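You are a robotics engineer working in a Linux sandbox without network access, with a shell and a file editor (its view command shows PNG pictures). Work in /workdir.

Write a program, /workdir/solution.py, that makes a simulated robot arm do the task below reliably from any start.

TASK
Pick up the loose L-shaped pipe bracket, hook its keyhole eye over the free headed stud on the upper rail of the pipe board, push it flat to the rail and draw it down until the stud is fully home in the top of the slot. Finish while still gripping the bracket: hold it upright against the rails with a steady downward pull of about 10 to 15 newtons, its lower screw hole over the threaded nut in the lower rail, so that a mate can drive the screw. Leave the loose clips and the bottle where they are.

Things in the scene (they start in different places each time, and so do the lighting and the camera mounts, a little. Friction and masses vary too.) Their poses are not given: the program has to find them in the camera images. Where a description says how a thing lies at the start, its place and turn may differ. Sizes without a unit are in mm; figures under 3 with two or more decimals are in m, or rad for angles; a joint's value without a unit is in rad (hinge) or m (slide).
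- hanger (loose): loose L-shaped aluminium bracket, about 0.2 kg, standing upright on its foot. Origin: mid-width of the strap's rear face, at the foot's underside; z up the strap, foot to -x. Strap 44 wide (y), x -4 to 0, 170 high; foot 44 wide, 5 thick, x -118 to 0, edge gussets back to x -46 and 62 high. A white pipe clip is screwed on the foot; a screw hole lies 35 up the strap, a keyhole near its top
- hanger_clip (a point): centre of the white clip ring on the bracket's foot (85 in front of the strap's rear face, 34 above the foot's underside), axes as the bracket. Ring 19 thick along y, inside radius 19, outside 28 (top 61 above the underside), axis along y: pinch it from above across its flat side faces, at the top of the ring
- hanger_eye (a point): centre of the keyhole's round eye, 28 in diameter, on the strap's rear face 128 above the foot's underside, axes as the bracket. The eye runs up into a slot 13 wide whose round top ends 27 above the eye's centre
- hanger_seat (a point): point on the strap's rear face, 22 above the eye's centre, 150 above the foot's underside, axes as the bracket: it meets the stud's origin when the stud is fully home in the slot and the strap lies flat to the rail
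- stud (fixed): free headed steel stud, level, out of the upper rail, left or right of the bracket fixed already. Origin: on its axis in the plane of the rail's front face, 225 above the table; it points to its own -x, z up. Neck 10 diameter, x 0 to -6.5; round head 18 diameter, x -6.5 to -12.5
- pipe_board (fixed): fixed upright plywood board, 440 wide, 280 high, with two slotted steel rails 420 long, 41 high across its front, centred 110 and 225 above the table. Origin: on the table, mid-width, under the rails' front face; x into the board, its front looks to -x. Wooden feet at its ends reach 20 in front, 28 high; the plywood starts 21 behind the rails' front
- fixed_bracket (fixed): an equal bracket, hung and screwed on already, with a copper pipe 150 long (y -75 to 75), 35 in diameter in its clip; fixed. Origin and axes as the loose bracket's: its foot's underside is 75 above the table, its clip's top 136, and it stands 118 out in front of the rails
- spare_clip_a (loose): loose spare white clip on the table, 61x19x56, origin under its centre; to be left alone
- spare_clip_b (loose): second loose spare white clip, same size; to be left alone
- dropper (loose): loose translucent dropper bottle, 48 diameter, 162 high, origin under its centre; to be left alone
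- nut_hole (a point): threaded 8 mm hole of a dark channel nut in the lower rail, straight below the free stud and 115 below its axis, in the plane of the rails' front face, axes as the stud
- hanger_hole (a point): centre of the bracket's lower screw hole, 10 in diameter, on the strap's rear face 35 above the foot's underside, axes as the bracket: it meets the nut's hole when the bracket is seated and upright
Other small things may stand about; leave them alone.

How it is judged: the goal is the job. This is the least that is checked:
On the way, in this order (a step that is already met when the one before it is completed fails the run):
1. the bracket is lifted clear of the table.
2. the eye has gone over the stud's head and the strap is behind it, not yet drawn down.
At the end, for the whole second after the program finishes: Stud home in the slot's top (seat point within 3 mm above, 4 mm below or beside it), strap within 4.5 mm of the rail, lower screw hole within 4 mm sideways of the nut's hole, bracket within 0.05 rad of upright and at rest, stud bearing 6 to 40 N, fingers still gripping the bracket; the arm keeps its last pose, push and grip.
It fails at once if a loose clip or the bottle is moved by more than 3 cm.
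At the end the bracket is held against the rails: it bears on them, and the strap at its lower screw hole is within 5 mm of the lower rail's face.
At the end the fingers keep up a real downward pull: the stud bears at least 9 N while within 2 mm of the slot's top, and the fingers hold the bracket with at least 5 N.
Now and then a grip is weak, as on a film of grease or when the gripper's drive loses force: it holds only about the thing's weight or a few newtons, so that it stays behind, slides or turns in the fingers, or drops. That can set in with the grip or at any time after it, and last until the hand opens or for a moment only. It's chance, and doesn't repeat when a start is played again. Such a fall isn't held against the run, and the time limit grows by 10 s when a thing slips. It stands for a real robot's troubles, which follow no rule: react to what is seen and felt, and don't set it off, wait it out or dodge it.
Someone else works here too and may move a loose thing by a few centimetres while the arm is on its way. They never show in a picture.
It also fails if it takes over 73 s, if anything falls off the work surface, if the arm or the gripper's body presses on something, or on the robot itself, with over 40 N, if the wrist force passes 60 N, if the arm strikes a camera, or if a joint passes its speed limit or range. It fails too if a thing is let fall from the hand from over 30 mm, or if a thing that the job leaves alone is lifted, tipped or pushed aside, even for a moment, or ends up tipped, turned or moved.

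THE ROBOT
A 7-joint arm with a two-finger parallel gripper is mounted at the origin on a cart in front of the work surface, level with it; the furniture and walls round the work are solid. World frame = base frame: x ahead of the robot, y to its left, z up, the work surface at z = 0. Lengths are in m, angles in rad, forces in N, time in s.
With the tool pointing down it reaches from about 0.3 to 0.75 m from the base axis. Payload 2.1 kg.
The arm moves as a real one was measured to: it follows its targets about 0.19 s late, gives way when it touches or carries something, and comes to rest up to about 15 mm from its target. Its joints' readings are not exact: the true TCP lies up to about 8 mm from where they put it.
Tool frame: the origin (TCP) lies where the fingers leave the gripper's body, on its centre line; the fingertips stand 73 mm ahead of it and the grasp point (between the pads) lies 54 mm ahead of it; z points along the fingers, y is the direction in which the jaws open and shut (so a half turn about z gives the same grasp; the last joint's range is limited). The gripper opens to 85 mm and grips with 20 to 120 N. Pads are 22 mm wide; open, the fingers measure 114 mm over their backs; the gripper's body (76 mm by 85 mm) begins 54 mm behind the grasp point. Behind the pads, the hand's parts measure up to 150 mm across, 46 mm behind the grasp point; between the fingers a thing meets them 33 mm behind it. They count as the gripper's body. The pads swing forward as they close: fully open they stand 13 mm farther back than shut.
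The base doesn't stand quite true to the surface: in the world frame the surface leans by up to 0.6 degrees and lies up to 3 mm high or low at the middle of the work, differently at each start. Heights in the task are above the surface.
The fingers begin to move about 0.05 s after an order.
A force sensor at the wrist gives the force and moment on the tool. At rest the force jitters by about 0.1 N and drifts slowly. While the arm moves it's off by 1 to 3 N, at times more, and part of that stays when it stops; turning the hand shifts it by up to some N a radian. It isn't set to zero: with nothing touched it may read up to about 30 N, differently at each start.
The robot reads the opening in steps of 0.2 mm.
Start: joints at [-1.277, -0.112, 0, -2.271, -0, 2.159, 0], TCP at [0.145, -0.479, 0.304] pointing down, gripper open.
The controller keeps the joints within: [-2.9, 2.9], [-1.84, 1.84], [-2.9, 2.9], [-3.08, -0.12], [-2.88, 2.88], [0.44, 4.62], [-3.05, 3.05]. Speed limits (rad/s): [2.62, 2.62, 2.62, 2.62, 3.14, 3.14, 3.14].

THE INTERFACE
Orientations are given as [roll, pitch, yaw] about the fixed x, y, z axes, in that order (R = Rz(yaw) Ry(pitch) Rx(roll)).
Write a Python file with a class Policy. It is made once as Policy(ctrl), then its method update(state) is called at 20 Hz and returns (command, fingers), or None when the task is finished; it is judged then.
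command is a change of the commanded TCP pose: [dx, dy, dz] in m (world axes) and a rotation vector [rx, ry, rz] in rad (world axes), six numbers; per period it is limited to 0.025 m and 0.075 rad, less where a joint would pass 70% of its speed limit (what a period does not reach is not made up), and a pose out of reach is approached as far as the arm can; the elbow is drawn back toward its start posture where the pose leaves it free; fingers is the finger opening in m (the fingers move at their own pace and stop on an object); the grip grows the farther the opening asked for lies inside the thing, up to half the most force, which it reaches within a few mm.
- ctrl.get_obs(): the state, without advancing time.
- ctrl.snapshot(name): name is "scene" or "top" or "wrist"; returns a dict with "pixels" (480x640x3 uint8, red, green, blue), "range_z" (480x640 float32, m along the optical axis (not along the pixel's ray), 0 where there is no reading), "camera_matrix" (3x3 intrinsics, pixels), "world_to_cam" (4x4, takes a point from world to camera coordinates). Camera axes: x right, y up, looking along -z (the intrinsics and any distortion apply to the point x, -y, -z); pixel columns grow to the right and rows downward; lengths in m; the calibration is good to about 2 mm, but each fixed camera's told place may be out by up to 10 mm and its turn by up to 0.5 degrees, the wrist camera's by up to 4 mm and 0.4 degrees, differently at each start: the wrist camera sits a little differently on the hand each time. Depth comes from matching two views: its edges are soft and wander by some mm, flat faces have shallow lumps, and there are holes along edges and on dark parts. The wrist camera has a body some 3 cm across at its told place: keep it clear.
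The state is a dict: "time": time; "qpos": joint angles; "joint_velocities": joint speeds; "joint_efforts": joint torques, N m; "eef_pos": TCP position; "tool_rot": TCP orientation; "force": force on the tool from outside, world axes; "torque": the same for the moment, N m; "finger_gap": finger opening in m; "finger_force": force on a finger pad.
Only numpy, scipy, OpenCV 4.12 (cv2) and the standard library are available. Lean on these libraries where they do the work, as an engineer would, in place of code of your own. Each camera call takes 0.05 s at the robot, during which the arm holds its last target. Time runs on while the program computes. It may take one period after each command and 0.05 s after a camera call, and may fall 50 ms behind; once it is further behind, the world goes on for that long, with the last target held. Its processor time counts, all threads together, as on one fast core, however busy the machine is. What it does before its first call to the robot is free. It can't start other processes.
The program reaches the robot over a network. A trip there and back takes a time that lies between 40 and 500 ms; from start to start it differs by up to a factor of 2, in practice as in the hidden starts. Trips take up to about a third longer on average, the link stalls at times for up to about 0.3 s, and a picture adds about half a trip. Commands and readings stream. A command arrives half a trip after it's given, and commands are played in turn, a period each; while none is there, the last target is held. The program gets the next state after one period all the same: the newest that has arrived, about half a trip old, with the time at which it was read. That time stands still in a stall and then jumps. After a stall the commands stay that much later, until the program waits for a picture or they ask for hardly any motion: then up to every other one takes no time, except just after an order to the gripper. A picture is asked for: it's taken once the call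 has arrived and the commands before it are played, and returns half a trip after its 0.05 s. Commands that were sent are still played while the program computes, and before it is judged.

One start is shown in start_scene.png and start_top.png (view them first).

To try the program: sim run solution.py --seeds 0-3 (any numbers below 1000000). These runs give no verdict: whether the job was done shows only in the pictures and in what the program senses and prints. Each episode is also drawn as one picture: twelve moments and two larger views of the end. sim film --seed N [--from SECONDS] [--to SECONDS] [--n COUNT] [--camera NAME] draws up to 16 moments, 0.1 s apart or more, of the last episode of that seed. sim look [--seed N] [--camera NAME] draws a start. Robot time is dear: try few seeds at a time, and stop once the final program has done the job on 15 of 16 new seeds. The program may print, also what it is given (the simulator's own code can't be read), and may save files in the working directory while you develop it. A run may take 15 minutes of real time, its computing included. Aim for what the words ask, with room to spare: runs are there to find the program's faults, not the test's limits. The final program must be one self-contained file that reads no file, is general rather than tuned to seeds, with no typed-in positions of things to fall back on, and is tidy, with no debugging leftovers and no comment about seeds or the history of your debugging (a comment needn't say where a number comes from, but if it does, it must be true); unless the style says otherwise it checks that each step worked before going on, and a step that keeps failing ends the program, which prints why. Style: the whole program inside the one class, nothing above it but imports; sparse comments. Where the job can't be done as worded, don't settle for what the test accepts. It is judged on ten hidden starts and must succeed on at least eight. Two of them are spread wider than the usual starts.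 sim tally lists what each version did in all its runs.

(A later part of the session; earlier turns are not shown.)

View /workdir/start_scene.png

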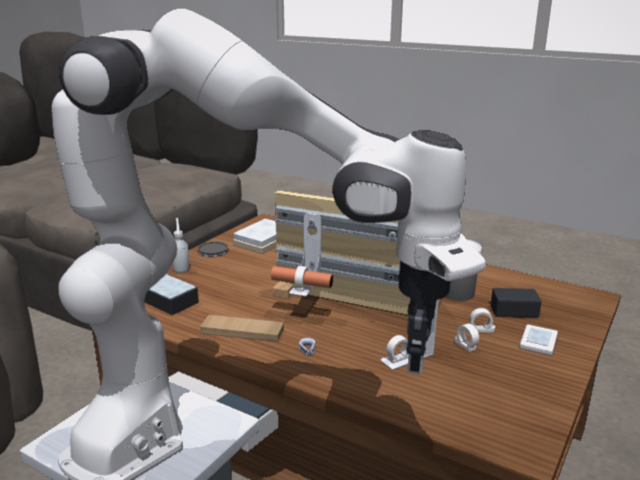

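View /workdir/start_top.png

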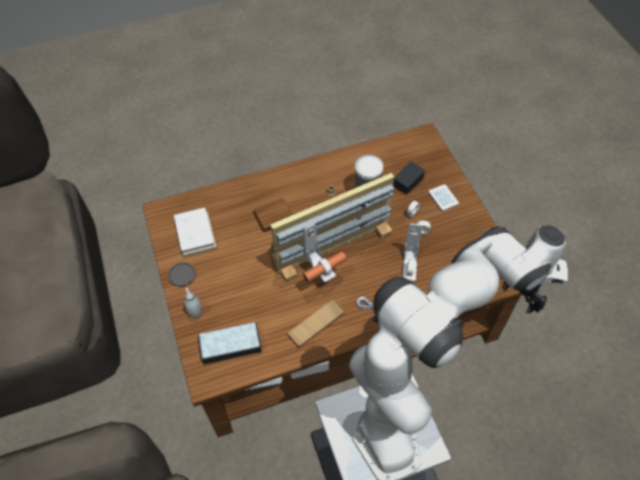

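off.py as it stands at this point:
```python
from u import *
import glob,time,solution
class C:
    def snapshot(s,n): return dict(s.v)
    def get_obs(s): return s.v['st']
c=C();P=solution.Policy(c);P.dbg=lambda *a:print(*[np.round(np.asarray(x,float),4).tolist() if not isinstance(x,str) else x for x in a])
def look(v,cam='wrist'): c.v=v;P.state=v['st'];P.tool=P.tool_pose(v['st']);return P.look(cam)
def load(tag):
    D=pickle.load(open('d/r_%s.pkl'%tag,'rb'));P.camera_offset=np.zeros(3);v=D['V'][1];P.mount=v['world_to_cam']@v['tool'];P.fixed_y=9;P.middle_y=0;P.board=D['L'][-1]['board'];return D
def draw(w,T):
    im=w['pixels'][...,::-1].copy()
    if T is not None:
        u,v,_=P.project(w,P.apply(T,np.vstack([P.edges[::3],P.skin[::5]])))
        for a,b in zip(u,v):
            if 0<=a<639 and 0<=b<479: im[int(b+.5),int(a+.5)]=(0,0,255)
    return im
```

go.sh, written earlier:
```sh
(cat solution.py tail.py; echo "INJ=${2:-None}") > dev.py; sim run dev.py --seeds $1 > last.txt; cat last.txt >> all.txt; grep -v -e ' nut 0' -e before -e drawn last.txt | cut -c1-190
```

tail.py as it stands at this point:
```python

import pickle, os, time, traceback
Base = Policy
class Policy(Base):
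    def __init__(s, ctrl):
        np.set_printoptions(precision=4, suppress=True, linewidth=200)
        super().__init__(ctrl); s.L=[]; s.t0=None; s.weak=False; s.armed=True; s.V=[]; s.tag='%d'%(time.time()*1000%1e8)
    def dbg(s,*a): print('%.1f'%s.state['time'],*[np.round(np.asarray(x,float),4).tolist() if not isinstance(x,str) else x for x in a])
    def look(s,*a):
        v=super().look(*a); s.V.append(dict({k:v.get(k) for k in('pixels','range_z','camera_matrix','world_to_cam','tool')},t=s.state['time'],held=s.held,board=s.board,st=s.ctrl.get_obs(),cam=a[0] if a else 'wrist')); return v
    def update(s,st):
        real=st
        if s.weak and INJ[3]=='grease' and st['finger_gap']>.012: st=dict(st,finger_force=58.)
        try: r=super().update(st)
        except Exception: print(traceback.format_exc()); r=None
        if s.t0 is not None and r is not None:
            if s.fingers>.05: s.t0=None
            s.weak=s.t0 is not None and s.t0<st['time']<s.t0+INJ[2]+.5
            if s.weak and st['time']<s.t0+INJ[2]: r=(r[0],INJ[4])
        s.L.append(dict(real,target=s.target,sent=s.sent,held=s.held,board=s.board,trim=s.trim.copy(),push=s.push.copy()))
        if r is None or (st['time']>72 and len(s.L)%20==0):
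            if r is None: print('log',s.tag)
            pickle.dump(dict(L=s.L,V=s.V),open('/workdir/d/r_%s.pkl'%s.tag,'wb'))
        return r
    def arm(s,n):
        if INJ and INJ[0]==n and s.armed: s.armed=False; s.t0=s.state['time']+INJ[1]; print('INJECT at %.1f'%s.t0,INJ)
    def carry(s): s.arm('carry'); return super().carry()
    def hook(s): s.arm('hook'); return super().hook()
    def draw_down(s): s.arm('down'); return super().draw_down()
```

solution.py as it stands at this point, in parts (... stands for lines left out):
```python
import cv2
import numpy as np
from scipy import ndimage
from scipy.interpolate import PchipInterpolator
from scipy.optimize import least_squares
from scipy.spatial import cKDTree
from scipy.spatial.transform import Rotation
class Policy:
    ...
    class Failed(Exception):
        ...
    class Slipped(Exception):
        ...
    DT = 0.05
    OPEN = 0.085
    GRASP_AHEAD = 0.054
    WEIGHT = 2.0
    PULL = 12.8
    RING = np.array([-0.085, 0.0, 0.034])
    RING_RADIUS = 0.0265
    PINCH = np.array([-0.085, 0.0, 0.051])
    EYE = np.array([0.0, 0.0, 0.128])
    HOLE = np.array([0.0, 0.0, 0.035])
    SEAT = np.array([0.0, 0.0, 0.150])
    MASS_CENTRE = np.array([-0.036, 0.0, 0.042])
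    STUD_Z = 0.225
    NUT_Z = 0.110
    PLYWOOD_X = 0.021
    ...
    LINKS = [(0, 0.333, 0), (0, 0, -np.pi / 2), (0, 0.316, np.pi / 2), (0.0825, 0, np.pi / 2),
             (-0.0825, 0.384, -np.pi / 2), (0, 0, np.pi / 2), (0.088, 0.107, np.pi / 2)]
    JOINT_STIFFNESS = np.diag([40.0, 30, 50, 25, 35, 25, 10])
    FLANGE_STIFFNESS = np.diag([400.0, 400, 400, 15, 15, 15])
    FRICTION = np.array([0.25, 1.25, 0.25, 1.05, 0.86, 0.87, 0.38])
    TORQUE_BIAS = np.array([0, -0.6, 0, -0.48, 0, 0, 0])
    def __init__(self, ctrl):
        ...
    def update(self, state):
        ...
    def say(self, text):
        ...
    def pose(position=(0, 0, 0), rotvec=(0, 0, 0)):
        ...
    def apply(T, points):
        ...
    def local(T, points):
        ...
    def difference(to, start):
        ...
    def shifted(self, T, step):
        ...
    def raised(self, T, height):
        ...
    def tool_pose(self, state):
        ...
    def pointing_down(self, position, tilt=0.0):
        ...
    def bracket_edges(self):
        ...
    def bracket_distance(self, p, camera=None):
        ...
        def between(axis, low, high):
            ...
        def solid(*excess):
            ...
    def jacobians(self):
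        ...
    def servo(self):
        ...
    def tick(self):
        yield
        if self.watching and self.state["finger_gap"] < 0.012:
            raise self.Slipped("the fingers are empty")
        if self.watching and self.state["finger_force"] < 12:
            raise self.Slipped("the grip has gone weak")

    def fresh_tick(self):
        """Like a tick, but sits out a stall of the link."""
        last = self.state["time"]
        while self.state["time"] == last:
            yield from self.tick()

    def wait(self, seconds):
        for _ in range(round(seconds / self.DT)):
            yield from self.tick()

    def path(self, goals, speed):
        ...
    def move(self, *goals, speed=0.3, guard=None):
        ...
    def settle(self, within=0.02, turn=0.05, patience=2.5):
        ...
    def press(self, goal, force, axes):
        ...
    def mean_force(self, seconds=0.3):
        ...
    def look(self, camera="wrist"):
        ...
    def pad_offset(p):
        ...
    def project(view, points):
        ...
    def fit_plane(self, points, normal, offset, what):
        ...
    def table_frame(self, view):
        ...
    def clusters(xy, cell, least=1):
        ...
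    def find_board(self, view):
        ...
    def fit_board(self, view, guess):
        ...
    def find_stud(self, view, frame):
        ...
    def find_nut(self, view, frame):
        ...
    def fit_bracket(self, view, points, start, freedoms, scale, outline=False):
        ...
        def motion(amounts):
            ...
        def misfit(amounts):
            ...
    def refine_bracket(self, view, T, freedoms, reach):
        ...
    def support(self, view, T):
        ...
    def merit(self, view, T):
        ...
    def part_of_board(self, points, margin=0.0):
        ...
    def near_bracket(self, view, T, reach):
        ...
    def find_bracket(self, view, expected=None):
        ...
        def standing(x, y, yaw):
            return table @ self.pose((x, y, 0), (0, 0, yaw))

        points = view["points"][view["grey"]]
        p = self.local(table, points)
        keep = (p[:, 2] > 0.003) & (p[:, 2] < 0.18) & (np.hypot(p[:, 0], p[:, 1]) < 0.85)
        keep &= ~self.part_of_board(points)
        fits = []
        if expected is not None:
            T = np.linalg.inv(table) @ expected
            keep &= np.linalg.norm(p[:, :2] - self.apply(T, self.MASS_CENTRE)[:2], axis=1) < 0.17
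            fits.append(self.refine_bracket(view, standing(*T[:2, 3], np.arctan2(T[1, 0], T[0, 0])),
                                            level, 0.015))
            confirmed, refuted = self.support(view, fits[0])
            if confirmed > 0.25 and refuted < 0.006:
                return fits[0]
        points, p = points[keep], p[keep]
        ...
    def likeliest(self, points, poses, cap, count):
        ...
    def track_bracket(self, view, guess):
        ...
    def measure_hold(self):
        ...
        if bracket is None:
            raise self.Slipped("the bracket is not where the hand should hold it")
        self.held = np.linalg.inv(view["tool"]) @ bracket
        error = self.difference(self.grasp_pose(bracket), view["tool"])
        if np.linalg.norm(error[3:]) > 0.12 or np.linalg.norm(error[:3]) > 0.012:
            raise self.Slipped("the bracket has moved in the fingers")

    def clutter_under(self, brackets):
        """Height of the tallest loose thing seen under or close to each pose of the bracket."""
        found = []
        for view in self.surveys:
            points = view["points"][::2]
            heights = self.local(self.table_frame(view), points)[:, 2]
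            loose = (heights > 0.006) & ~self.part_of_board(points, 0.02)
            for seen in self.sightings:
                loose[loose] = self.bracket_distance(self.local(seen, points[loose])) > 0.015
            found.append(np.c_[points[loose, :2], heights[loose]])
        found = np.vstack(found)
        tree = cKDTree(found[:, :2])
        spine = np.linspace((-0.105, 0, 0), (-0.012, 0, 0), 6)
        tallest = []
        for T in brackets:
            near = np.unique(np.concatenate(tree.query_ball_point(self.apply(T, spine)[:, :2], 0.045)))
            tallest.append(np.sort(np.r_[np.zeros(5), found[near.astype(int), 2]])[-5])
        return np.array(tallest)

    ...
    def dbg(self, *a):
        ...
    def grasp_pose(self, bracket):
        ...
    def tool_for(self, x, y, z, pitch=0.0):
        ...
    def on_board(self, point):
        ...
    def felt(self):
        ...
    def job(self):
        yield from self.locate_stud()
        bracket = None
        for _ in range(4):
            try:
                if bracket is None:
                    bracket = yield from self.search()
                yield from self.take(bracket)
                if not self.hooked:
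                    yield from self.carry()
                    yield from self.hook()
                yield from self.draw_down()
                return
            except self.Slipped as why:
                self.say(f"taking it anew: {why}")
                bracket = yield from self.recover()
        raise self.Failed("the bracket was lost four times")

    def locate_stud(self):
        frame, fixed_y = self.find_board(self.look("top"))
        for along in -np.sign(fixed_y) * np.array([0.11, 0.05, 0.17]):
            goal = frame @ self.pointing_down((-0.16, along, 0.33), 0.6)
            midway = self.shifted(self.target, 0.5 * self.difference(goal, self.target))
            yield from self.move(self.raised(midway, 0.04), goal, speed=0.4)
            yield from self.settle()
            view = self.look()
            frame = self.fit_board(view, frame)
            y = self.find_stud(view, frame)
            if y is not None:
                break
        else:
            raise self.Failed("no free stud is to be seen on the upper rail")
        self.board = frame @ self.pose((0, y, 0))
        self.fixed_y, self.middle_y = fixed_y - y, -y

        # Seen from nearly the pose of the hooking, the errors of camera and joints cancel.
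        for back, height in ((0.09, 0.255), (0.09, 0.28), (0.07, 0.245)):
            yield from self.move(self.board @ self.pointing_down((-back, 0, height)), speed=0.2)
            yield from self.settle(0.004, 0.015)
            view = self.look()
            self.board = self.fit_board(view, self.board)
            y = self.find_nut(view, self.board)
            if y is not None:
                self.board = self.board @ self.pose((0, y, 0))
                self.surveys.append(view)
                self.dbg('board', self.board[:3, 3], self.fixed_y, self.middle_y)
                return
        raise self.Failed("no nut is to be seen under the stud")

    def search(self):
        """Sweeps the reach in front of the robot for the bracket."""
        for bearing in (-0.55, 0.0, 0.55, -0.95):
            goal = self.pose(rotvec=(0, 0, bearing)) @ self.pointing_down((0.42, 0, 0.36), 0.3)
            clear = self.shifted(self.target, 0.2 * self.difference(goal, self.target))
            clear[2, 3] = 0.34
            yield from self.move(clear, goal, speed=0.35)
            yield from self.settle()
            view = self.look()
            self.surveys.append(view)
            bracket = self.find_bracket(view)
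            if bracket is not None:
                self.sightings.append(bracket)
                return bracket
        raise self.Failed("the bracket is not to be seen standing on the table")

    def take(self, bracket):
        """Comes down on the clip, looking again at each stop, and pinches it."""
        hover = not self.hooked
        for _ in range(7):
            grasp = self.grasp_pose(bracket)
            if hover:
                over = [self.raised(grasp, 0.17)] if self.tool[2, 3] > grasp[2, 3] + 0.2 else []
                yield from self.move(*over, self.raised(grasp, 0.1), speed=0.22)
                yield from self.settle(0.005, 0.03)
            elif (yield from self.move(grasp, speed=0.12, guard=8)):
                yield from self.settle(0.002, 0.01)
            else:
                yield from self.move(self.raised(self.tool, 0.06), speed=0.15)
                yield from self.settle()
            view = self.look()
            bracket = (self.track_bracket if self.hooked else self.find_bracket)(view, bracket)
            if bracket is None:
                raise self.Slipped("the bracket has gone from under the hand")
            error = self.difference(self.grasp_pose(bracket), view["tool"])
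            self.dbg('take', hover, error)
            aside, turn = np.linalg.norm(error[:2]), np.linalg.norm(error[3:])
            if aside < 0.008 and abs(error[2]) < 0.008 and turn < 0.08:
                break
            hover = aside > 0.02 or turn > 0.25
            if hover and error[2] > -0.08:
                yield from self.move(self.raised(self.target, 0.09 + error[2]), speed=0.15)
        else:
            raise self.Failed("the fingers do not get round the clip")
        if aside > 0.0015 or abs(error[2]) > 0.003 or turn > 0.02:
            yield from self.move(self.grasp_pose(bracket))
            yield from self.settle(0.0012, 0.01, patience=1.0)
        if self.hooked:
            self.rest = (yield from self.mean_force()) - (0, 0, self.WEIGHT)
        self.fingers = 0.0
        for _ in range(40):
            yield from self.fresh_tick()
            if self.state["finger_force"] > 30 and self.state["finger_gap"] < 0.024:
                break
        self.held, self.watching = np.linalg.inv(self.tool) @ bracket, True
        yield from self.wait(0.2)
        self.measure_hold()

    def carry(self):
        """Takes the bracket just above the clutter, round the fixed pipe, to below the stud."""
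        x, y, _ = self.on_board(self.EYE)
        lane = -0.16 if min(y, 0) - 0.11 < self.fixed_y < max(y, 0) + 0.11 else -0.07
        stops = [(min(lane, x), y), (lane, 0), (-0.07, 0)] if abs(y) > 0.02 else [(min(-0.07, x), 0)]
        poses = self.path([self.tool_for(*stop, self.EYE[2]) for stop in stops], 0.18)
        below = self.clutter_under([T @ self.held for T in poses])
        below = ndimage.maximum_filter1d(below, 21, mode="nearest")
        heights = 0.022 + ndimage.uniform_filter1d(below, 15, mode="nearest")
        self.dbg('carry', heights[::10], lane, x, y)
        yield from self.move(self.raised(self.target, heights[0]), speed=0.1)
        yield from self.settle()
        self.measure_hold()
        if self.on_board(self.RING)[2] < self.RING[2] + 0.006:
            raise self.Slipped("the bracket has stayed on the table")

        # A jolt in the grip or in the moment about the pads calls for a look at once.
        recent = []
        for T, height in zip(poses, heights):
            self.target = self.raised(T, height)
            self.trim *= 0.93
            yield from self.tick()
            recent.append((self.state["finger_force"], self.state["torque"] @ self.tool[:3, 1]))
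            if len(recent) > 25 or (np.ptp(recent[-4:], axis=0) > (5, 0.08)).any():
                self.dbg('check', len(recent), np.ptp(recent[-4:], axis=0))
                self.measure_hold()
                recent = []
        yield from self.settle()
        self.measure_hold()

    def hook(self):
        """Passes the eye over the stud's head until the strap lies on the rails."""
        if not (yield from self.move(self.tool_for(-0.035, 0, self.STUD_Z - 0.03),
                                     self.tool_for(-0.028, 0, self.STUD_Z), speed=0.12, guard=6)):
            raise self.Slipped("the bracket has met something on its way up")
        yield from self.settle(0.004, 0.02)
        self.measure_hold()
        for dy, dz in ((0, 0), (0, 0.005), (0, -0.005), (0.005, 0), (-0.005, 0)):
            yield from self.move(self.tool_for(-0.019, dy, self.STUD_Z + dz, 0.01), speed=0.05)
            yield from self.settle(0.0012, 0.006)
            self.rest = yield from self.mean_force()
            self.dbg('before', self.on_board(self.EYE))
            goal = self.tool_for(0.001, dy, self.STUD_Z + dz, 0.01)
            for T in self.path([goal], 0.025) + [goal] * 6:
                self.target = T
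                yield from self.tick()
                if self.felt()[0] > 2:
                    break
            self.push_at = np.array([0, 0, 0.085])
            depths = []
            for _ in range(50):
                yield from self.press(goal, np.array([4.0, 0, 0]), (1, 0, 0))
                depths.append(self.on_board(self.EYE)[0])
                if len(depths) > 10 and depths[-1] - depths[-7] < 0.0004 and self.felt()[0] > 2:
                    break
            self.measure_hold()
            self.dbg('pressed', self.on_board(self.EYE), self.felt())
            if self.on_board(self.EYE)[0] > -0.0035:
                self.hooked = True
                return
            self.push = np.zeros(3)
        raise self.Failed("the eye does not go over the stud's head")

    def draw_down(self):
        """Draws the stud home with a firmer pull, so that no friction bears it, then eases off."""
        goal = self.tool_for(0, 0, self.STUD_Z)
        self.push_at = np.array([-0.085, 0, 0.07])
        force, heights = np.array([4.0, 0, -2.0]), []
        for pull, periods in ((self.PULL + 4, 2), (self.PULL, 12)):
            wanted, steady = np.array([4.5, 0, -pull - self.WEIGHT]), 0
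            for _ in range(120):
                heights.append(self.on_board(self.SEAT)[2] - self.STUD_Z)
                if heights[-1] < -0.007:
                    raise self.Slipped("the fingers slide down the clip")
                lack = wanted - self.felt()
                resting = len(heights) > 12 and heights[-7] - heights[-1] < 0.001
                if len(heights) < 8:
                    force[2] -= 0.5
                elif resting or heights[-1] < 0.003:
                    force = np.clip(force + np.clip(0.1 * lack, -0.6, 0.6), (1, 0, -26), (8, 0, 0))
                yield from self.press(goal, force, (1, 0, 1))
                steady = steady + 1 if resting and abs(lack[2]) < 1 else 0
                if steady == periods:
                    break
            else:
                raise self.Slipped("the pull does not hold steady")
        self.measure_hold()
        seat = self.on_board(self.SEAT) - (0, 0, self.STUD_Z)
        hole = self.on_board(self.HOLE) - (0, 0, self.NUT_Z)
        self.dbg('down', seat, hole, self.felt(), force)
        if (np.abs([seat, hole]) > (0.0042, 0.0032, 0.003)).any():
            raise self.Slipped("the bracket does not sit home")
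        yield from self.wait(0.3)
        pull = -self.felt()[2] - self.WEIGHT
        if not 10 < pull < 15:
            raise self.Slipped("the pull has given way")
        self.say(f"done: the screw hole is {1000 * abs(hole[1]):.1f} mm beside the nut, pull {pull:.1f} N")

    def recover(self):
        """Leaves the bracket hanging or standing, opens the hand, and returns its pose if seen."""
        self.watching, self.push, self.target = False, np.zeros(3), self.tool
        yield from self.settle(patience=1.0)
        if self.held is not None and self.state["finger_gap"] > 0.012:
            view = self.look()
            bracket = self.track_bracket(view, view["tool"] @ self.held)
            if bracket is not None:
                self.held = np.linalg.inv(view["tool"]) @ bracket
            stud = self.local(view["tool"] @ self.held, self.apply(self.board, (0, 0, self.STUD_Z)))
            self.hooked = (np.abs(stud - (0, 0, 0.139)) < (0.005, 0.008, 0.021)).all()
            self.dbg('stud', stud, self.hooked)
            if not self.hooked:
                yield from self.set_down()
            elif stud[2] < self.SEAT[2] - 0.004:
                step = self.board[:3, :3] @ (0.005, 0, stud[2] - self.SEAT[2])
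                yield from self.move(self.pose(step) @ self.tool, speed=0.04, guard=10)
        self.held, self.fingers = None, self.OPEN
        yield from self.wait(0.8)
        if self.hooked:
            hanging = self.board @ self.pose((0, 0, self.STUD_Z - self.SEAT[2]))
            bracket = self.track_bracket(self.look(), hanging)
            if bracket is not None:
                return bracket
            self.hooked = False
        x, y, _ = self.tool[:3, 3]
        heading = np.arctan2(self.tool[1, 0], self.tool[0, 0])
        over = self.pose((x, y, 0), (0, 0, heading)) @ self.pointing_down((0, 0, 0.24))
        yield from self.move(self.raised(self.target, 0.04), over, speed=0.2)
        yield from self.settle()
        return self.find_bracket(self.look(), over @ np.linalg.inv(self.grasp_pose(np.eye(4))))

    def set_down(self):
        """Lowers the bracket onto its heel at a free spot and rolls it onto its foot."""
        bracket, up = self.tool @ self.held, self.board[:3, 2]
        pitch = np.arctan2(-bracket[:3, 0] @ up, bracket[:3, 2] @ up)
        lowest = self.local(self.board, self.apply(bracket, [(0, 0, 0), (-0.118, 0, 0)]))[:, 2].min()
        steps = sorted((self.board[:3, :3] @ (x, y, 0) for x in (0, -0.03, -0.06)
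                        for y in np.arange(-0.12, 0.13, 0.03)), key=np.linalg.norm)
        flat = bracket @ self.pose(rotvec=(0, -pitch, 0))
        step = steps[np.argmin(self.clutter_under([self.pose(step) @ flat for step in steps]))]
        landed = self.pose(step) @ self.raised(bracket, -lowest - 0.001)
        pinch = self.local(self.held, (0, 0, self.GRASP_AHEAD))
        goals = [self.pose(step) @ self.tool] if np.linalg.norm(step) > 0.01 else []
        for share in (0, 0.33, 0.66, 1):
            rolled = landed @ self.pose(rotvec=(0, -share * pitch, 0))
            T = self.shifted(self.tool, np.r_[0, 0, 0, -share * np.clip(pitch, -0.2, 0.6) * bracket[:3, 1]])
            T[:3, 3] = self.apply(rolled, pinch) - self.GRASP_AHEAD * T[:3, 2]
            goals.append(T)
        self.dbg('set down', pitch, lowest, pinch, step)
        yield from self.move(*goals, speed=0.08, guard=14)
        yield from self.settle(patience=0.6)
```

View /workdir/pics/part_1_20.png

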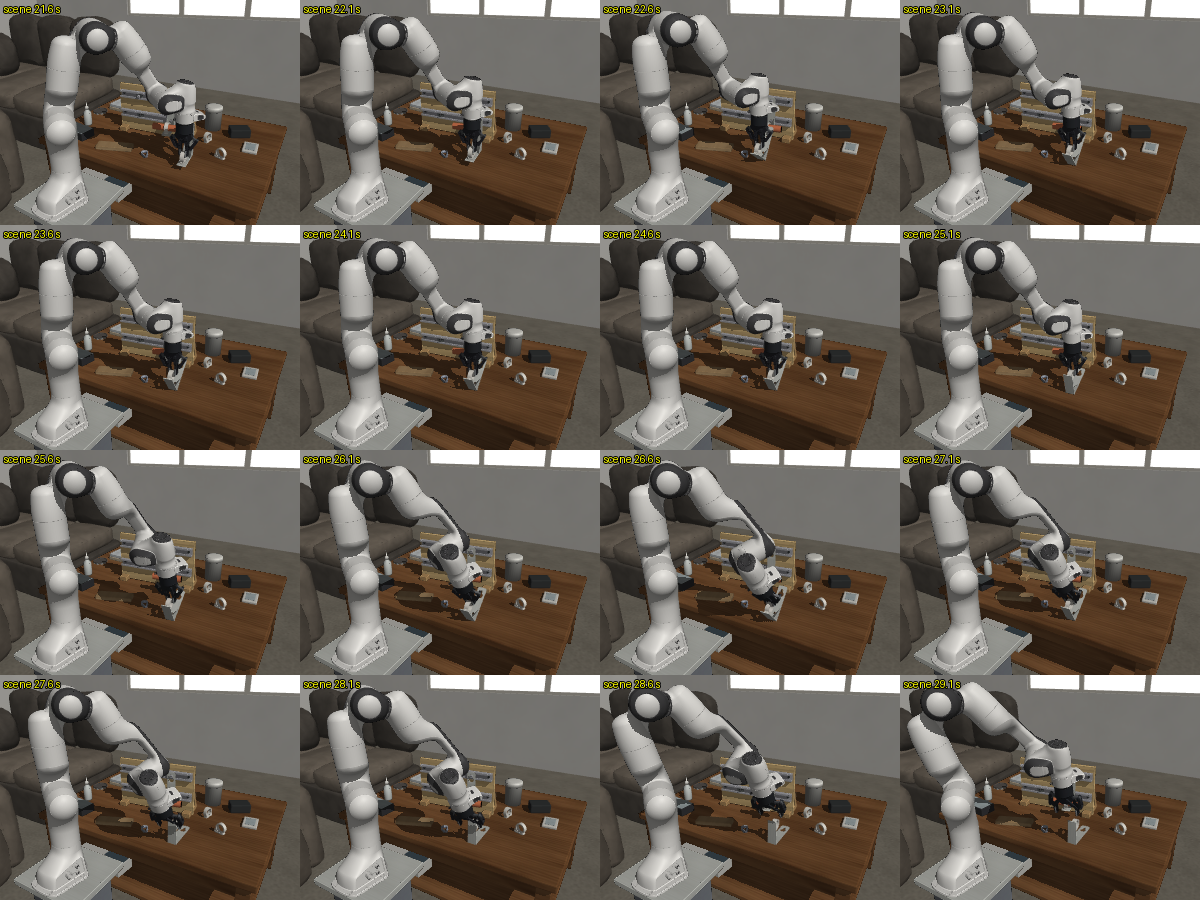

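```bash
cd /workdir; python3 - <<'E'
from off import *
D=load('22753548')
for l in D['L'][::4]:
    if 24<l['time']<28 : print('%.2f'%l['time'],l['qpos'].round(2),l['eef_pos'].round(3),P.difference(pose(l),l['target']).round(3))
D=load('22814920');P.fixed_y=-.2035;P.middle_y=-.1018
ims=[]
for v in D['V'][2:4]:
    w=look(v);p=w['points'];h=P.local(P.table_frame(w),p)[:,2];m=(h>.006)&~P.part_of_board(p,.02);b=P.local(P.board,p[m]);b[:,2]=h[m]
    im=bev(b,np.ones(len(b),bool),-.4,.15,-.6,.3,.001,0,.1)
    cv2.rectangle(im,(300-45,150+70-33),(300+45,150+160+150),(255,255,255));ims.append(im)
cv2.imwrite('m1.png',np.hstack(ims))
E
```

View /workdir/m1.png

```text
24.19 [-0.62  0.08  0.02 -2.49 -0.01  2.61 -0.7 ] [ 0.398 -0.27   0.159] [ 0.001 -0.002  0.005 -0.007 -0.012  0.001]
24.39 [-0.62  0.08  0.02 -2.49 -0.01  2.61 -0.7 ] [ 0.398 -0.27   0.159] [ 0.    -0.    -0.003 -0.    -0.003  0.002]
24.58 [-0.62  0.08  0.02 -2.49 -0.01  2.61 -0.7 ] [ 0.398 -0.27   0.16 ] [ 0.004  0.002 -0.002 -0.002  0.025  0.003]
24.79 [-0.62  0.08  0.02 -2.49 -0.01  2.61 -0.7 ] [ 0.399 -0.269  0.16 ] [ 0.02   0.003  0.    -0.009  0.095  0.003]
24.99 [-0.62  0.07  0.02 -2.5   0.01  2.62 -0.71] [ 0.398 -0.269  0.161] [ 0.04   0.004  0.005 -0.015  0.171 -0.   ]
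25.15 [-0.62  0.06  0.01 -2.54  0.09  2.68 -0.8 ] [ 0.393 -0.27   0.16 ] [ 0.05   0.005  0.01  -0.015  0.2    0.   ]
25.40 [-0.62  0.01 -0.   -2.63  0.37  2.8  -1.07] [ 0.372 -0.274  0.16 ] [ 0.044  0.003  0.018 -0.011  0.159 -0.   ]
25.59 [-0.61 -0.02 -0.02 -2.68  0.65  2.84 -1.34] [ 0.355 -0.277  0.161] [ 0.04   0.001  0.027 -0.012  0.146 -0.003]
25.79 [-0.59 -0.04 -0.04 -2.7   0.98  2.86 -1.66] [ 0.34  -0.278  0.16 ] [ 0.036  0.001  0.035 -0.016  0.12  -0.004]
25.99 [-0.58 -0.05 -0.07 -2.71  1.27  2.86 -1.96] [ 0.328 -0.28   0.157] [ 0.032 -0.     0.041 -0.034  0.092 -0.012]
26.18 [-0.59 -0.05 -0.09 -2.71  1.48  2.83 -2.19] [ 0.32  -0.282  0.154] [-0.002 -0.    -0.001 -0.001 -0.014  0.   ]
26.40 [-0.62 -0.05 -0.12 -2.71  1.59  2.75 -2.34] [ 0.312 -0.285  0.151] [-0.009 -0.004 -0.004  0.011 -0.087  0.008]
26.57 [-0.64 -0.04 -0.12 -2.71  1.62  2.72 -2.39] [ 0.309 -0.288  0.149] [-0.012 -0.006 -0.005  0.015 -0.111  0.007]
26.78 [-0.62 -0.05 -0.08 -2.7   1.49  2.8  -2.22] [ 0.319 -0.286  0.154] [-0.003 -0.005 -0.001  0.006 -0.037  0.006]
26.96 [-0.61 -0.05 -0.06 -2.7   1.44  2.83 -2.14] [ 0.326 -0.28   0.156] [ 0.005  0.001  0.001  0.003 -0.006  0.008]
27.14 [-0.61 -0.05 -0.05 -2.7   1.44  2.84 -2.14] [ 0.326 -0.28   0.156] [ 0.005  0.001  0.002  0.001 -0.004  0.006]
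27.39 [-0.61 -0.05 -0.05 -2.71  1.44  2.84 -2.14] [ 0.323 -0.279  0.155] [0.002 0.003 0.    0.002 0.001 0.004]
27.59 [-0.61 -0.05 -0.05 -2.71  1.44  2.84 -2.14] [ 0.323 -0.278  0.155] [ 0.001  0.003 -0.003  0.002  0.001  0.004]
27.79 [-0.61 -0.05 -0.05 -2.71  1.44  2.84 -2.14] [ 0.323 -0.278  0.155] [ 0.001  0.003 -0.025  0.001  0.001  0.006]
27.99 [-0.61 -0.05 -0.05 -2.71  1.44  2.84 -2.14] [ 0.323 -0.278  0.155] [ 0.001  0.003 -0.047 -0.    -0.006  0.006]
```

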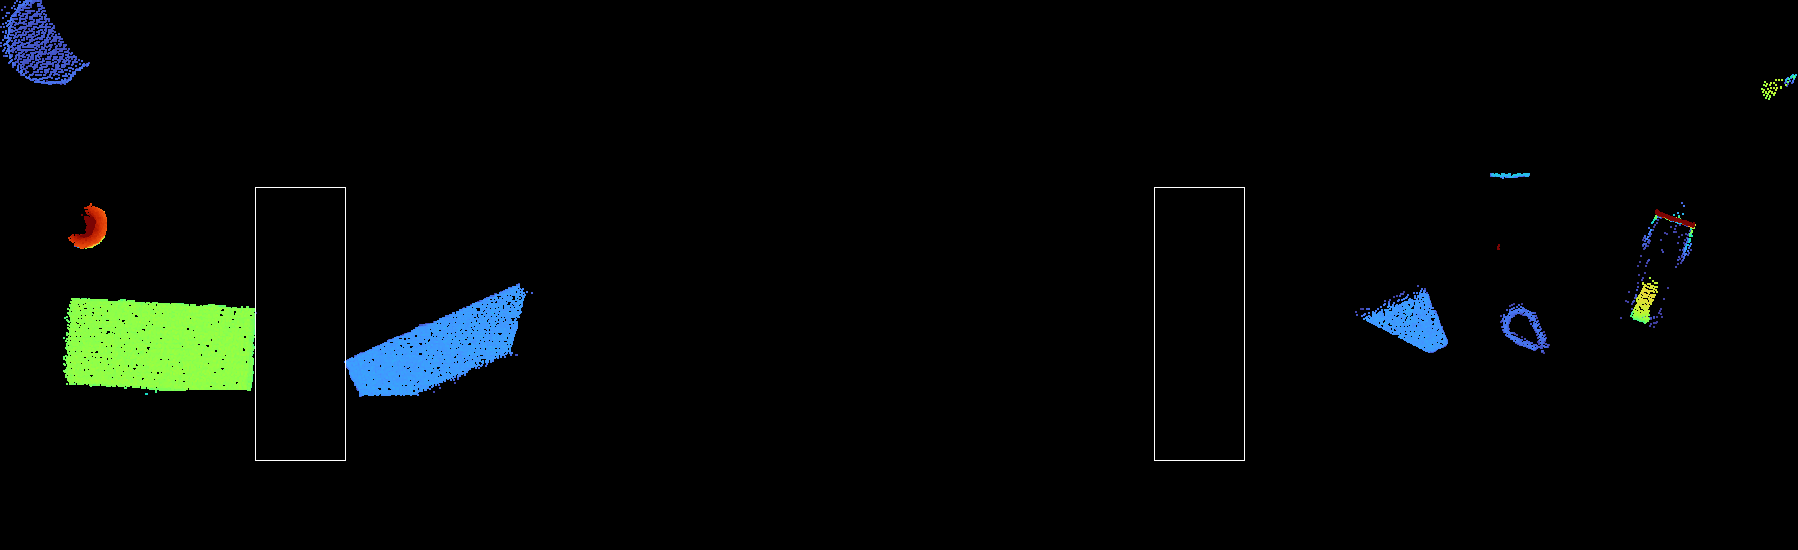

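```bash
cd /workdir; python3 - <<'E'
s=open('solution.py').read()
def rep(a,b,n=1):
    global s
    assert s.count(a)>=1,a
    s=s.replace(a,b) if n==0 else s.replace(a,b,n)
def sec(a,b,t):
    global s
    i=s.index(a);j=s.index(b,i) if b else len(s);s=s[:i]+t+s[j:]
rep('self.state["finger_force"] < 12','self.state["finger_force"] < self.FIRM_GRIP')
rep("    WEIGHT = ","    FIRM_GRIP = 42.0\n    WEIGHT = ")
sec('''        for _ in range(40):
            yield from self.fresh_tick()''','''        self.held, self.watching = np''','''        gaps = []
        while len(gaps) < 50 and not (len(gaps) > 4 and gaps[-1] < 0.03 and np.ptp(gaps[-3:]) < 0.0003):
            yield from self.fresh_tick()
            gaps.append(self.state["finger_gap"])
''')
rep("        yield from self.wait(0.2)\n        self.measure_hold()","        yield from self.tick()\n        self.measure_hold()")
rep("yield from self.settle(0.002, 0.01)","yield from self.settle(0.004, 0.02)")
rep("        hover = not self.hooked\n","""        error = self.difference(self.grasp_pose(bracket), self.tool)
        hover = np.linalg.norm(error[:3]) > 0.04 and not self.hooked
""")
rep('''            if hover:
                over =''','''            if hover:
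                over =''')
rep('''                if not self.hooked:
                    yield from self.carry()
                    yield from self.hook()
''','''                if self.hooked:
                    yield from self.straighten()
                else:
                    yield from self.carry()
                    yield from self.hook()
''')
rep("for _ in range(4):\n            try","for _ in range(5):\n            try");rep("lost four times","lost five times")
rep('''    def draw_down(self):''','''    def straighten(self):
        """Eases the hanging bracket up in its slot and sets it square over the nut."""
        yield from self.move(self.tool_for(-0.001, 0, self.STUD_Z - 0.017), speed=0.03)
        yield from self.settle(0.001, 0.006, patience=1.2)

    def draw_down(self):''')
rep("abs(lack[2]) < 1 else","abs(lack[2]) < 1.2 else")
rep("(0.0042, 0.0032, 0.003)","(0.0042, 0.0032, 0.004)")
rep('''        self.fixed_y, self.middle_y = fixed_y - y, -y
''','''        self.fixed_y, self.middle_y = fixed_y - y, -y
        p = self.local(self.board, view["points"][view["grey"]])
        clip = p[(np.abs(p - (-0.085, self.fixed_y, 0.128)) < (0.03, 0.05, 0.012)).all(1)]
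        self.dbg('fixed', self.fixed_y, len(clip), np.median(clip[:, 1]) if len(clip) else 0)
        if len(clip) > 40:
            self.fixed_y = np.median(clip[:, 1])
''')
sec('''        x, y, _ = self.on_board(self.EYE)
        lane''','''        # A jolt''','''        x, y, z = self.on_board((0, 0, 0))
        z, side = np.clip(z, -0.008, 0.008), np.sign(y)
        stops = [(min(x, -0.07), y, z), (-0.07, 0, 0)] if abs(y) > 0.03 else [(-0.07, 0, 0)]
        if side * self.fixed_y > 0 and abs(y) > abs(self.fixed_y) - 0.11:
            stops[:1] = [(-0.16, y, z), (-0.16, self.fixed_y - side * 0.11, z / 3)]
        route = [T @ self.held for T in self.path([self.tool_for(*(self.EYE + p)) for p in stops], 0.18)]
        below = ndimage.maximum_filter1d(self.clutter_under(route), 19, mode="nearest")
        heights = ndimage.uniform_filter1d(np.maximum(below + 0.015, 0.022), 13, mode="nearest")
        self.dbg('carry', heights[::10], stops)
        yield from self.move(self.raised(self.target, heights[0]), speed=0.1)
        yield from self.settle()
        self.measure_hold()

''')
rep('''        for T, height in zip(poses, heights):
            self.target = self.raised(T, height)''','''        for T, height in zip(route, heights):
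            self.target = self.raised(T, height) @ np.linalg.inv(self.held)''')
rep('''        yield from self.settle()
        self.measure_hold()

    def hook''','''        yield from self.settle()
        self.measure_hold()
        if self.on_board((0, 0, 0))[2] < 0.008:
            raise self.Slipped("the bracket is not clear of the table")

    def hook''')
rep('''            fits.append(self.refine_bracket(view, standing(*T[:2, 3], np.arctan2(T[1, 0], T[0, 0])),
                                            level, 0.015))
            confirmed, refuted = self.support(view, fits[0])
            if confirmed > 0.25 and refuted < 0.006:
                return fits[0]
''','''            upright = standing(*T[:2, 3], np.arctan2(T[1, 0], T[0, 0]))
            for start, freedoms in ((upright, level), (expected, range(6))):
                fits.append(self.refine_bracket(view, start, freedoms, 0.015))
                confirmed, refuted = self.support(view, fits[-1])
                if confirmed > 0.24 and refuted < 0.006 and fits[-1][2, 2] > 0.9:
                    return fits[-1]
''')
sec("    def recover(self)",None,'''    def recover(self):
        """Leaves the bracket hanging or standing, opens the hand, and returns its pose if seen."""
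        self.watching, self.push = False, np.zeros(3)
        ahead = self.difference(self.target, self.tool)
        self.target = self.pose((0.6 * ahead[0], 0.6 * ahead[1], 0)) @ self.tool
        yield from self.settle(patience=1.0)
        if self.held is not None and self.state["finger_gap"] > 0.012:
            view = self.look()
            bracket = self.track_bracket(view, view["tool"] @ self.held)
            if bracket is not None:
                self.held = np.linalg.inv(view["tool"]) @ bracket
            stud = self.local(view["tool"] @ self.held, self.apply(self.board, (0, 0, self.STUD_Z)))
            self.hooked = (np.abs(stud - (0, 0, 0.139)) < (0.005, 0.008, 0.021)).all()
            self.dbg('stud', stud, self.hooked)
            if not self.hooked:
                yield from self.set_down(self.table_frame(view))
            elif stud[2] < self.SEAT[2] - 0.004:
                step = self.board[:3, :3] @ (0.005, 0, stud[2] - self.SEAT[2])
                yield from self.move(self.pose(step) @ self.tool, speed=0.04, guard=10)
        self.held, self.fingers = None, self.OPEN
        yield from self.wait(0.8)
        view, nominal = self.look(), np.linalg.inv(self.grasp_pose(np.eye(4)))
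        if self.hooked:
            bracket = self.track_bracket(view, self.board @ self.pose((0, 0, self.STUD_Z - self.SEAT[2])))
            self.hooked = bracket is not None
        else:
            bracket = self.find_bracket(view, view["tool"] @ nominal)
        if bracket is None:
            x, y, _ = self.tool[:3, 3]
            heading = np.arctan2(self.tool[1, 0], self.tool[0, 0])
            over = self.pose((x, y, 0), (0, 0, heading)) @ self.pointing_down((0, 0, 0.25))
            yield from self.move(self.raised(self.target, 0.04), over, speed=0.2)
            yield from self.settle()
            bracket = self.find_bracket(self.look(), over @ nominal)
        return bracket

    def set_down(self, table):
        """Lowers the bracket onto its heel at a free spot nearby and rolls it onto its foot."""
        bracket = self.tool @ self.held
        pitch = np.arctan2(-bracket[:3, 0] @ table[:3, 2], bracket[:3, 2] @ table[:3, 2])
        lowest = self.local(table, self.apply(bracket, [(0, 0, 0), (-0.118, 0, 0)]))[:, 2].min()
        landed = self.raised(bracket, -lowest - 0.003)
        flat = landed @ self.pose(rotvec=(0, -pitch, 0))
        open_hand = self.RING + np.mgrid[-0.03:0.03:3j, -0.08:0.08:5j, 0.07:0.08].reshape(3, -1).T
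        room = self.apply(flat, np.vstack([self.edges[::20], open_hand]))
        steps = [self.board[:3, :3] @ (x, y, 0) for x in (-0.03, 0, 0.03) for y in np.linspace(-0.09, 0.09, 7)]
        steps = sorted((step for step in steps if not self.part_of_board(room + step, 0.015).any()
                        or np.linalg.norm(step) < 0.01), key=np.linalg.norm)
        free = self.clutter_under([self.pose(step) @ flat for step in steps], 0.032) == 0
        aside = self.pose(steps[np.argmax(free)])

        # The hand turns with the bracket only as far as the wrist stays clear of its singularity.
        turn = np.clip(2.75 - self.state["qpos"][5], 0, 0.4)
        pinch = self.local(self.held, (0, 0, self.GRASP_AHEAD))
        goals = [aside @ self.tool] if np.argmax(free) else []
        for roll in np.linspace(0, pitch, 2 + int(abs(pitch) / 0.2)):
            T = self.shifted(self.tool, np.r_[0, 0, 0, -min(roll, turn) * bracket[:3, 1]])
            rolled = aside @ landed @ self.pose(rotvec=(0, -roll, 0))
            T[:3, 3] = self.apply(rolled, pinch) - self.GRASP_AHEAD * T[:3, 2]
            goals.append(T)
        self.dbg('set down', pitch, lowest, pinch, aside[:3, 3], free.any(), turn)
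        yield from self.move(*goals, speed=0.07, guard=10)
        yield from self.settle(patience=0.6)
''')
rep("def clutter_under(self, brackets):","def clutter_under(self, brackets, radius=0.045):")
rep("[:, :2], 0.045)))","[:, :2], radius)))")
open('solution.py','w').write(s)
E
sed -i "s/s.weak and INJ\[3\]/s.weak and INJ and INJ[3]/" tail.py; sed -i 's/-e before/-e before -e check/' go.sh
sh go.sh 20 "('carry',3.8,99,'grease',0.01895)"; grep -q Traceback last.txt || { sh go.sh 23 "('carry',4.5,99,'drive',0.01893)"; sh go.sh 24 "('hook',0.9,99,'drive',0.01895)"; }
```

```text
seed 20: ran (50.44 s, 0.29 s of it while the program computed)
  peaks (forces smoothed over 0.04 s; joint_speed as a share of its limit): {'wrist_N': 18.41, 'joint_speed': 0.34}; upsets: ['hanger was moved 26 mm at 10.2 s']
  printed:
    3.6 fixed -0.2005 78.0 -0.1881
    5.9 board [0.6136, 0.0367, 0.0073] -0.1881 -0.0852
    8.4 found [0.505, -0.3662, 0.0121] 0.097 [0.5996, 0.0019] [0.59, 0.59, 0.59]
    11.2 take 1.0 [-0.022, 0.0175, -0.1008, 0.002, -0.0012, -0.012]
    12.7 take 1.0 [-0.0004, -0.0011, -0.1009, 0.0033, 0.0012, -0.0051]
    15.0 take 0.0 [-0.0012, 0.0017, -0.0014, 0.0095, -0.0005, -0.0009]
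    17.7 track [-0.0002, -0.0007, 0.0005, 0.0047, -0.0026, -0.0026] [0.1688, 0.0] board [-0.1674, -0.3668, -0.0054, -0.0007, 0.0123, -0.0085]
    INJECT at 21.5 ('carry', 3.8, 99, 'grease', 0.01895)
    17.7 carry [0.022, 0.022, 0.0246, 0.0334, 0.037, 0.0373, 0.0373] [[-0.16, -0.3658, -0.0057], [-0.16, -0.0781, -0.0019], [-0.07, 0.0, 0.0]]
    19.2 track [-0.0006, -0.0008, 0.0011, 0.0082, -0.0099, -0.003] [0.1688, 0.0] board [-0.1658, -0.3668, 0.0179, 0.0006, 0.0179, -0.0019]
    20.9 track [-0.0006, -0.0007, 0.001, 0.0051, -0.0085, -0.0026] [0.1688, 0.0] board [-0.158, -0.3189, 0.0156, -0.0023, 0.0024, 0.0021]
    21.9 track [-0.0318, -0.0002, 0.0323, 0.0017, -0.4308, -0.0004] [0.2176, 0.0] board [-0.1858, -0.1739, -0.0023, -0.0049, 0.4278, 0.0042]
     21.9 s: taking it anew: the bracket has moved in the fingers
    23.1 track [-0.0343, -0.0004, 0.034, 0.0085, -0.4557, 0.0087] [0.219, 0.0] board [-0.1918, -0.1756, -0.0024, -0.0018, 0.4438, -0.0142]
    23.1 stud [0.0731, 0.1771, 0.2875] 0.0
    23.1 set down 0.4381 -0.0006 [-0.0829, -0.0003, 0.0541] [0.0031, -0.0298, 0.0007] 1.0 0.0359
    28.2 take 0.0 [-0.0019, -0.0007, -0.0005, 0.0022, 0.0043, -0.0053]
    31.4 track [-0.0002, -0.0002, 0.0005, -0.0003, -0.0012, 0.0014] [0.1659, 0.0] board [-0.1892, -0.2038, -0.0024, -0.0017, 0.0063, 0.0015]
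    31.4 carry [0.0252, 0.0332, 0.0371, 0.0373, 0.0373] [[-0.16, -0.2028, -0.0027], [-0.16, -0.0781, -0.0009], [-0.07, 0.0, 0.0]]
    32.9 track [-0.0006, -0.0005, 0.001, 0.0052, -0.0081, -0.001] [0.1679, 0.0] board [-0.1901, -0.2044, 0.0234, 0.0014, 0.0132, 0.003]
    33.7 track [-0.0006, -0.0004, 0.0012, 0.0021, -0.0096, 0.0003] [0.163, 0.0] board [-0.1713, -0.207, 0.0281, -0.0117, -0.0015, 0.0018]
    34.4 track [-0.0006, -0.0003, 0.0011, 0.0008, -0.0086, 0.0008] [0.1674, 0.0] board [-0.1576, -0.1993, 0.0289, -0.0081, 0.0008, 0.0022]
    35.7 track [-0.0007, -0.0004, 0.0011, 0.0033, -0.0092, -0.0011] [0.1664, 0.0] board [-0.14, -0.0406, 0.0428, -0.0092, -0.0111, 0.0035]
    36.4 track [-0.0006, -0.0002, 0.0012, 0.0031, -0.01, 0.0019] [0.1679, 0.0] board [-0.1048, -0.0187, 0.038, 0.0007, -0.0037, -0.0009]
    37.0 track [-0.0007, -0.0001, 0.0012, 0.0014, -0.0102, 0.0026] [0.1655, 0.0] board [-0.0765, -0.0047, 0.0381, -0.0032, -0.0024, 0.0021]
    37.6 track [-0.0006, -0.0001, 0.001, 0.0008, -0.0074, 0.0026] [0.1708, 0.0] board [-0.0683, -0.0008, 0.0372, -0.0018, -0.0036, 0.0021]
    39.5 track [-0.0008, -0.0, 0.0011, -0.0024, -0.0087, -0.0013] [0.163, 0.0] board [-0.0275, -0.0025, 0.0973, -0.0117, 0.0026, 0.0061]
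    43.5 track [0.0001, -0.0003, -0.0001, 0.008, 0.0055, -0.0034] [0.1664, 0.0] board [0.0001, -0.0012, 0.0979, 0.0044, -0.0036, 0.0061]
    43.5 pressed [-0.0005, -0.0012, 0.2256] [4.265, 0.2914, 0.4322]
    48.3 track [0.0012, 0.0001, -0.0018, -0.006, 0.024, -0.0009] [0.1664, 0.0] board [-0.0003, -0.0006, 0.0742, -0.0164, -0.0134, 0.0028]
    48.3 down [-0.0025, 0.0023, -0.0012] [-0.0009, 0.0009, -0.0011] [4.5299, -0.27, -14.2158] [1.0, 0.0, -9.1084]
     48.9 s: done: the screw hole is 0.9 mm beside the nut, pull 12.2 N
    log 23151808
1 run
seed 23: ran (44.61 s, 0.38 s of it while the program computed)
  peaks (forces smoothed over 0.04 s; joint_speed as a share of its limit): {'wrist_N': 19.53, 'joint_speed': 0.35}; upsets: ['hanger was moved 27 mm at 9.2 s']
  printed:
    3.1 fixed 0.1972 459.0 0.1998
    5.2 board [0.6549, -0.1125, 0.0107] 0.1998 0.0909
    7.4 found [0.5256, -0.3368, 0.0135] -0.1406 [0.6194, 0.0039] [-0.82, -0.82, 0.61, 0.61, 0.61]
    10.2 take 1.0 [0.0202, 0.0174, -0.0992, -0.001, 0.0006, -0.0095]
    11.7 take 1.0 [-0.0013, -0.0022, -0.1002, -0.0005, 0.0042, -0.0055]
    14.2 take 0.0 [-0.0012, 0.0016, -0.001, 0.0055, 0.0024, -0.0063]
    16.8 track [-0.0005, 0.0013, 0.0001, -0.0137, -0.0022, 0.0169] [0.1659, 0.0] board [-0.0954, -0.2105, -0.0022, -0.0133, 0.0069, -0.0964]
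    INJECT at 21.2 ('carry', 4.5, 99, 'drive', 0.01893)
    16.8 carry [0.022, 0.022, 0.0241, 0.0306] [[-0.0955, -0.2107, -0.0024], [-0.07, 0.0, 0.0]]
    18.1 track [-0.0009, 0.0013, 0.0006, -0.0178, -0.0088, 0.0165] [0.1688, 0.0] board [-0.0944, -0.2111, 0.0221, -0.0174, 0.0105, -0.0966]
    19.8 track [-0.0008, 0.0014, 0.0004, -0.0173, -0.0066, 0.0177] [0.1635, 0.0] board [-0.0846, -0.1505, 0.0202, 0.0044, 0.0001, 0.003]
    21.5 track [-0.0269, 0.0004, 0.0288, -0.0124, -0.3733, 0.0045] [0.2142, 0.0] board [-0.0953, 0.0001, 0.0028, -0.0003, 0.3653, 0.0173]
     21.5 s: taking it anew: the bracket has moved in the fingers
    21.9 track [-0.0324, 0.0004, 0.0319, -0.0116, -0.4348, 0.0015] [0.2209, 0.0] board [-0.0997, -0.0004, 0.0004, -0.0, 0.4249, 0.0222]
    21.9 stud [-0.0017, -0.0007, 0.2457] 0.0
    21.9 set down 0.4249 -0.0002 [-0.0826, -0.0005, 0.053] [0.0018, 0.0299, -0.0006] 1.0 0.1548
    27.0 take 0.0 [-0.0004, -0.0016, -0.0003, -0.0078, 0.0031, -0.0048]
    28.9 track [-0.0004, 0.0012, 0.0006, -0.0105, -0.0014, 0.0115] [0.1693, 0.0] board [-0.0974, 0.0276, 0.0013, -0.0008, -0.0013, 0.0087]
    28.9 carry [0.0309, 0.0309] [[-0.07, 0.0, 0.0]]
    30.4 track [-0.0008, 0.0013, 0.0013, -0.018, -0.0093, 0.0131] [0.1722, 0.0] board [-0.0967, 0.0262, 0.0339, -0.0109, 0.0039, 0.0068]
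    31.1 track [-0.0008, 0.0013, 0.0012, -0.0182, -0.0082, 0.0129] [0.1693, 0.0] board [-0.0862, 0.0171, 0.0342, -0.0056, -0.005, 0.0071]
    31.7 track [-0.0008, 0.0013, 0.0013, -0.0131, -0.0097, 0.0127] [0.1717, 0.0] board [-0.0682, 0.0013, 0.031, 0.0017, -0.0017, 0.0047]
    33.6 track [-0.0007, 0.0015, 0.0011, -0.0128, -0.0073, 0.0168] [0.1732, 0.0] board [-0.0266, -0.0005, 0.0991, 0.003, -0.0053, -0.0006]
    37.5 track [-0.0, 0.0015, -0.0, 0.0032, 0.0058, 0.0156] [0.1703, 0.0] board [-0.0003, -0.0001, 0.0982, 0.0187, -0.0036, 0.0019]
    37.5 pressed [-0.0008, -0.0026, 0.226] [4.6752, -0.4419, -0.2607]
    42.5 track [0.0011, 0.0015, -0.0017, -0.0096, 0.0247, 0.0199] [0.1693, 0.0] board [-0.0004, 0.0004, 0.0749, -0.0096, -0.0148, -0.0038]
    42.5 down [-0.0028, 0.0017, -0.0003] [-0.0011, 0.0006, -0.0002] [4.8125, 0.0914, -14.279] [1.0, 0.0, -9.8796]
     43.1 s: done: the screw hole is 0.6 mm beside the nut, pull 12.3 N
    log 23255809
1 run
seed 24: ran (50.95 s, 0.91 s of it while the program computed)
  peaks (forces smoothed over 0.04 s; joint_speed as a share of its limit): {'wrist_N': 18.78, 'joint_speed': 0.37}; upsets: ['hanger was moved 35 mm at 4.7 s']
  printed:
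    3.4 fixed 0.2093 415.0 0.1825
    5.5 board [0.6839, -0.1376, 0.0021] 0.1825 0.119
    8.0 found [0.4717, -0.2976, 0.0009] -0.5729 [0.5726, 0.0068] [-0.58, -0.58, 0.55, 0.55, 0.55]
    10.6 take 1.0 [-0.0005, 0.0014, -0.0974, -0.0014, -0.0014, 0.0044]
    12.8 take 0.0 [-0.0006, 0.0016, -0.0004, 0.0052, -0.0004, -0.0035]
    15.2 track [-0.0001, 0.0, -0.0002, -0.0024, 0.0002, -0.0018] [0.152, 0.0] board [-0.2249, -0.1321, -0.0019, 0.0039, 0.0064, -0.6664]
    15.2 carry [0.022, 0.022, 0.022, 0.022, 0.022, 0.022] [[-0.225, -0.1321, -0.0019], [-0.07, 0.0, 0.0]]
    16.6 track [-0.0002, -0.0, 0.0, -0.0028, -0.0029, -0.0021] [0.1495, 0.0] board [-0.2249, -0.1316, 0.0218, 0.0051, 0.0064, -0.6661]
    18.2 track [-0.0003, -0.0002, 0.0001, 0.0006, -0.0025, -0.0025] [0.152, 0.0] board [-0.2232, -0.1341, 0.0213, 0.0008, -0.0047, -0.0423]
    19.8 track [-0.0001, -0.0003, -0.0002, -0.0014, -0.0003, -0.0032] [0.1529, 0.0] board [-0.0871, -0.0131, 0.0253, 0.0019, -0.0088, 0.0058]
    20.4 track [-0.0003, -0.0003, 0.0004, -0.0001, -0.0054, -0.0038] [0.151, 0.0] board [-0.0698, 0.0004, 0.0228, 0.0047, -0.0009, 0.0026]
    INJECT at 21.3 ('hook', 0.9, 99, 'drive', 0.01895)
     21.8 s: taking it anew: the grip has gone weak
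    22.8 track [-0.0516, 0.0006, 0.0459, -0.0051, -0.5866, 0.0047] [0.2455, 0.0] board [-0.0854, -0.0006, 0.0001, -0.0083, 0.5818, -0.0046]
    22.8 stud [-0.0522, -0.0013, 0.2348] 0.0
    22.8 set down 0.5836 -0.0003 [-0.0814, -0.0001, 0.0622] [0.0, 0.0, 0.0] 1.0 0.2729
    26.5 found [0.591, -0.1471, 0.0025] 0.0893 [0.2113, 0.0386] [-0.73, -0.13, 0.03, 0.04, 0.09]
    30.8 take 1.0 [-0.0016, 0.0012, -0.0997, 0.001, 0.004, -0.0002]
    33.0 take 0.0 [-0.001, 0.0021, -0.0005, 0.0012, 0.0026, 0.0027]
    35.2 track [-0.0005, 0.0002, -0.0001, -0.0063, -0.0, 0.0009] [0.1548, 0.0] board [-0.0868, -0.0009, 0.0004, -0.0009, -0.0017, -0.007]
    35.2 carry [0.022] [[-0.07, 0.0, 0.0]]
    36.7 track [-0.0008, -0.0002, 0.0005, 0.0011, -0.0069, -0.0027] [0.151, 0.0] board [-0.0874, -0.0004, 0.0234, 0.0057, 0.0039, -0.0031]
    37.9 track [-0.0007, -0.0, 0.0003, -0.002, -0.0049, -0.0012] [0.1505, 0.0] board [-0.0682, 0.0012, 0.0229, -0.004, -0.0063, 0.0035]
    40.0 track [-0.0006, -0.0002, 0.0001, -0.0013, -0.0021, -0.0039] [0.1553, 0.0] board [-0.0267, -0.0014, 0.0995, -0.0029, -0.0066, 0.0043]
    44.1 track [0.0003, -0.0005, -0.0013, 0.0049, 0.0143, -0.0065] [0.1524, 0.0] board [0.0005, 0.0007, 0.0989, 0.008, -0.0076, 0.0034]
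    44.1 pressed [-0.0005, -0.0003, 0.2268] [4.7914, -0.1279, -0.1824]
    48.7 track [0.0015, -0.0007, -0.0033, -0.0012, 0.0367, -0.0083] [0.1529, 0.0] board [0.0004, 0.0017, 0.0755, -0.0009, -0.0191, 0.0021]
    48.7 down [-0.0024, 0.0019, 0.0004] [-0.0003, 0.0017, 0.0004] [4.496, -1.2813, -13.9308] [1.2414, 0.0, -10.1529]
     49.2 s: done: the screw hole is 1.7 mm beside the nut, pull 11.9 N
    log 23360843
1 run
```

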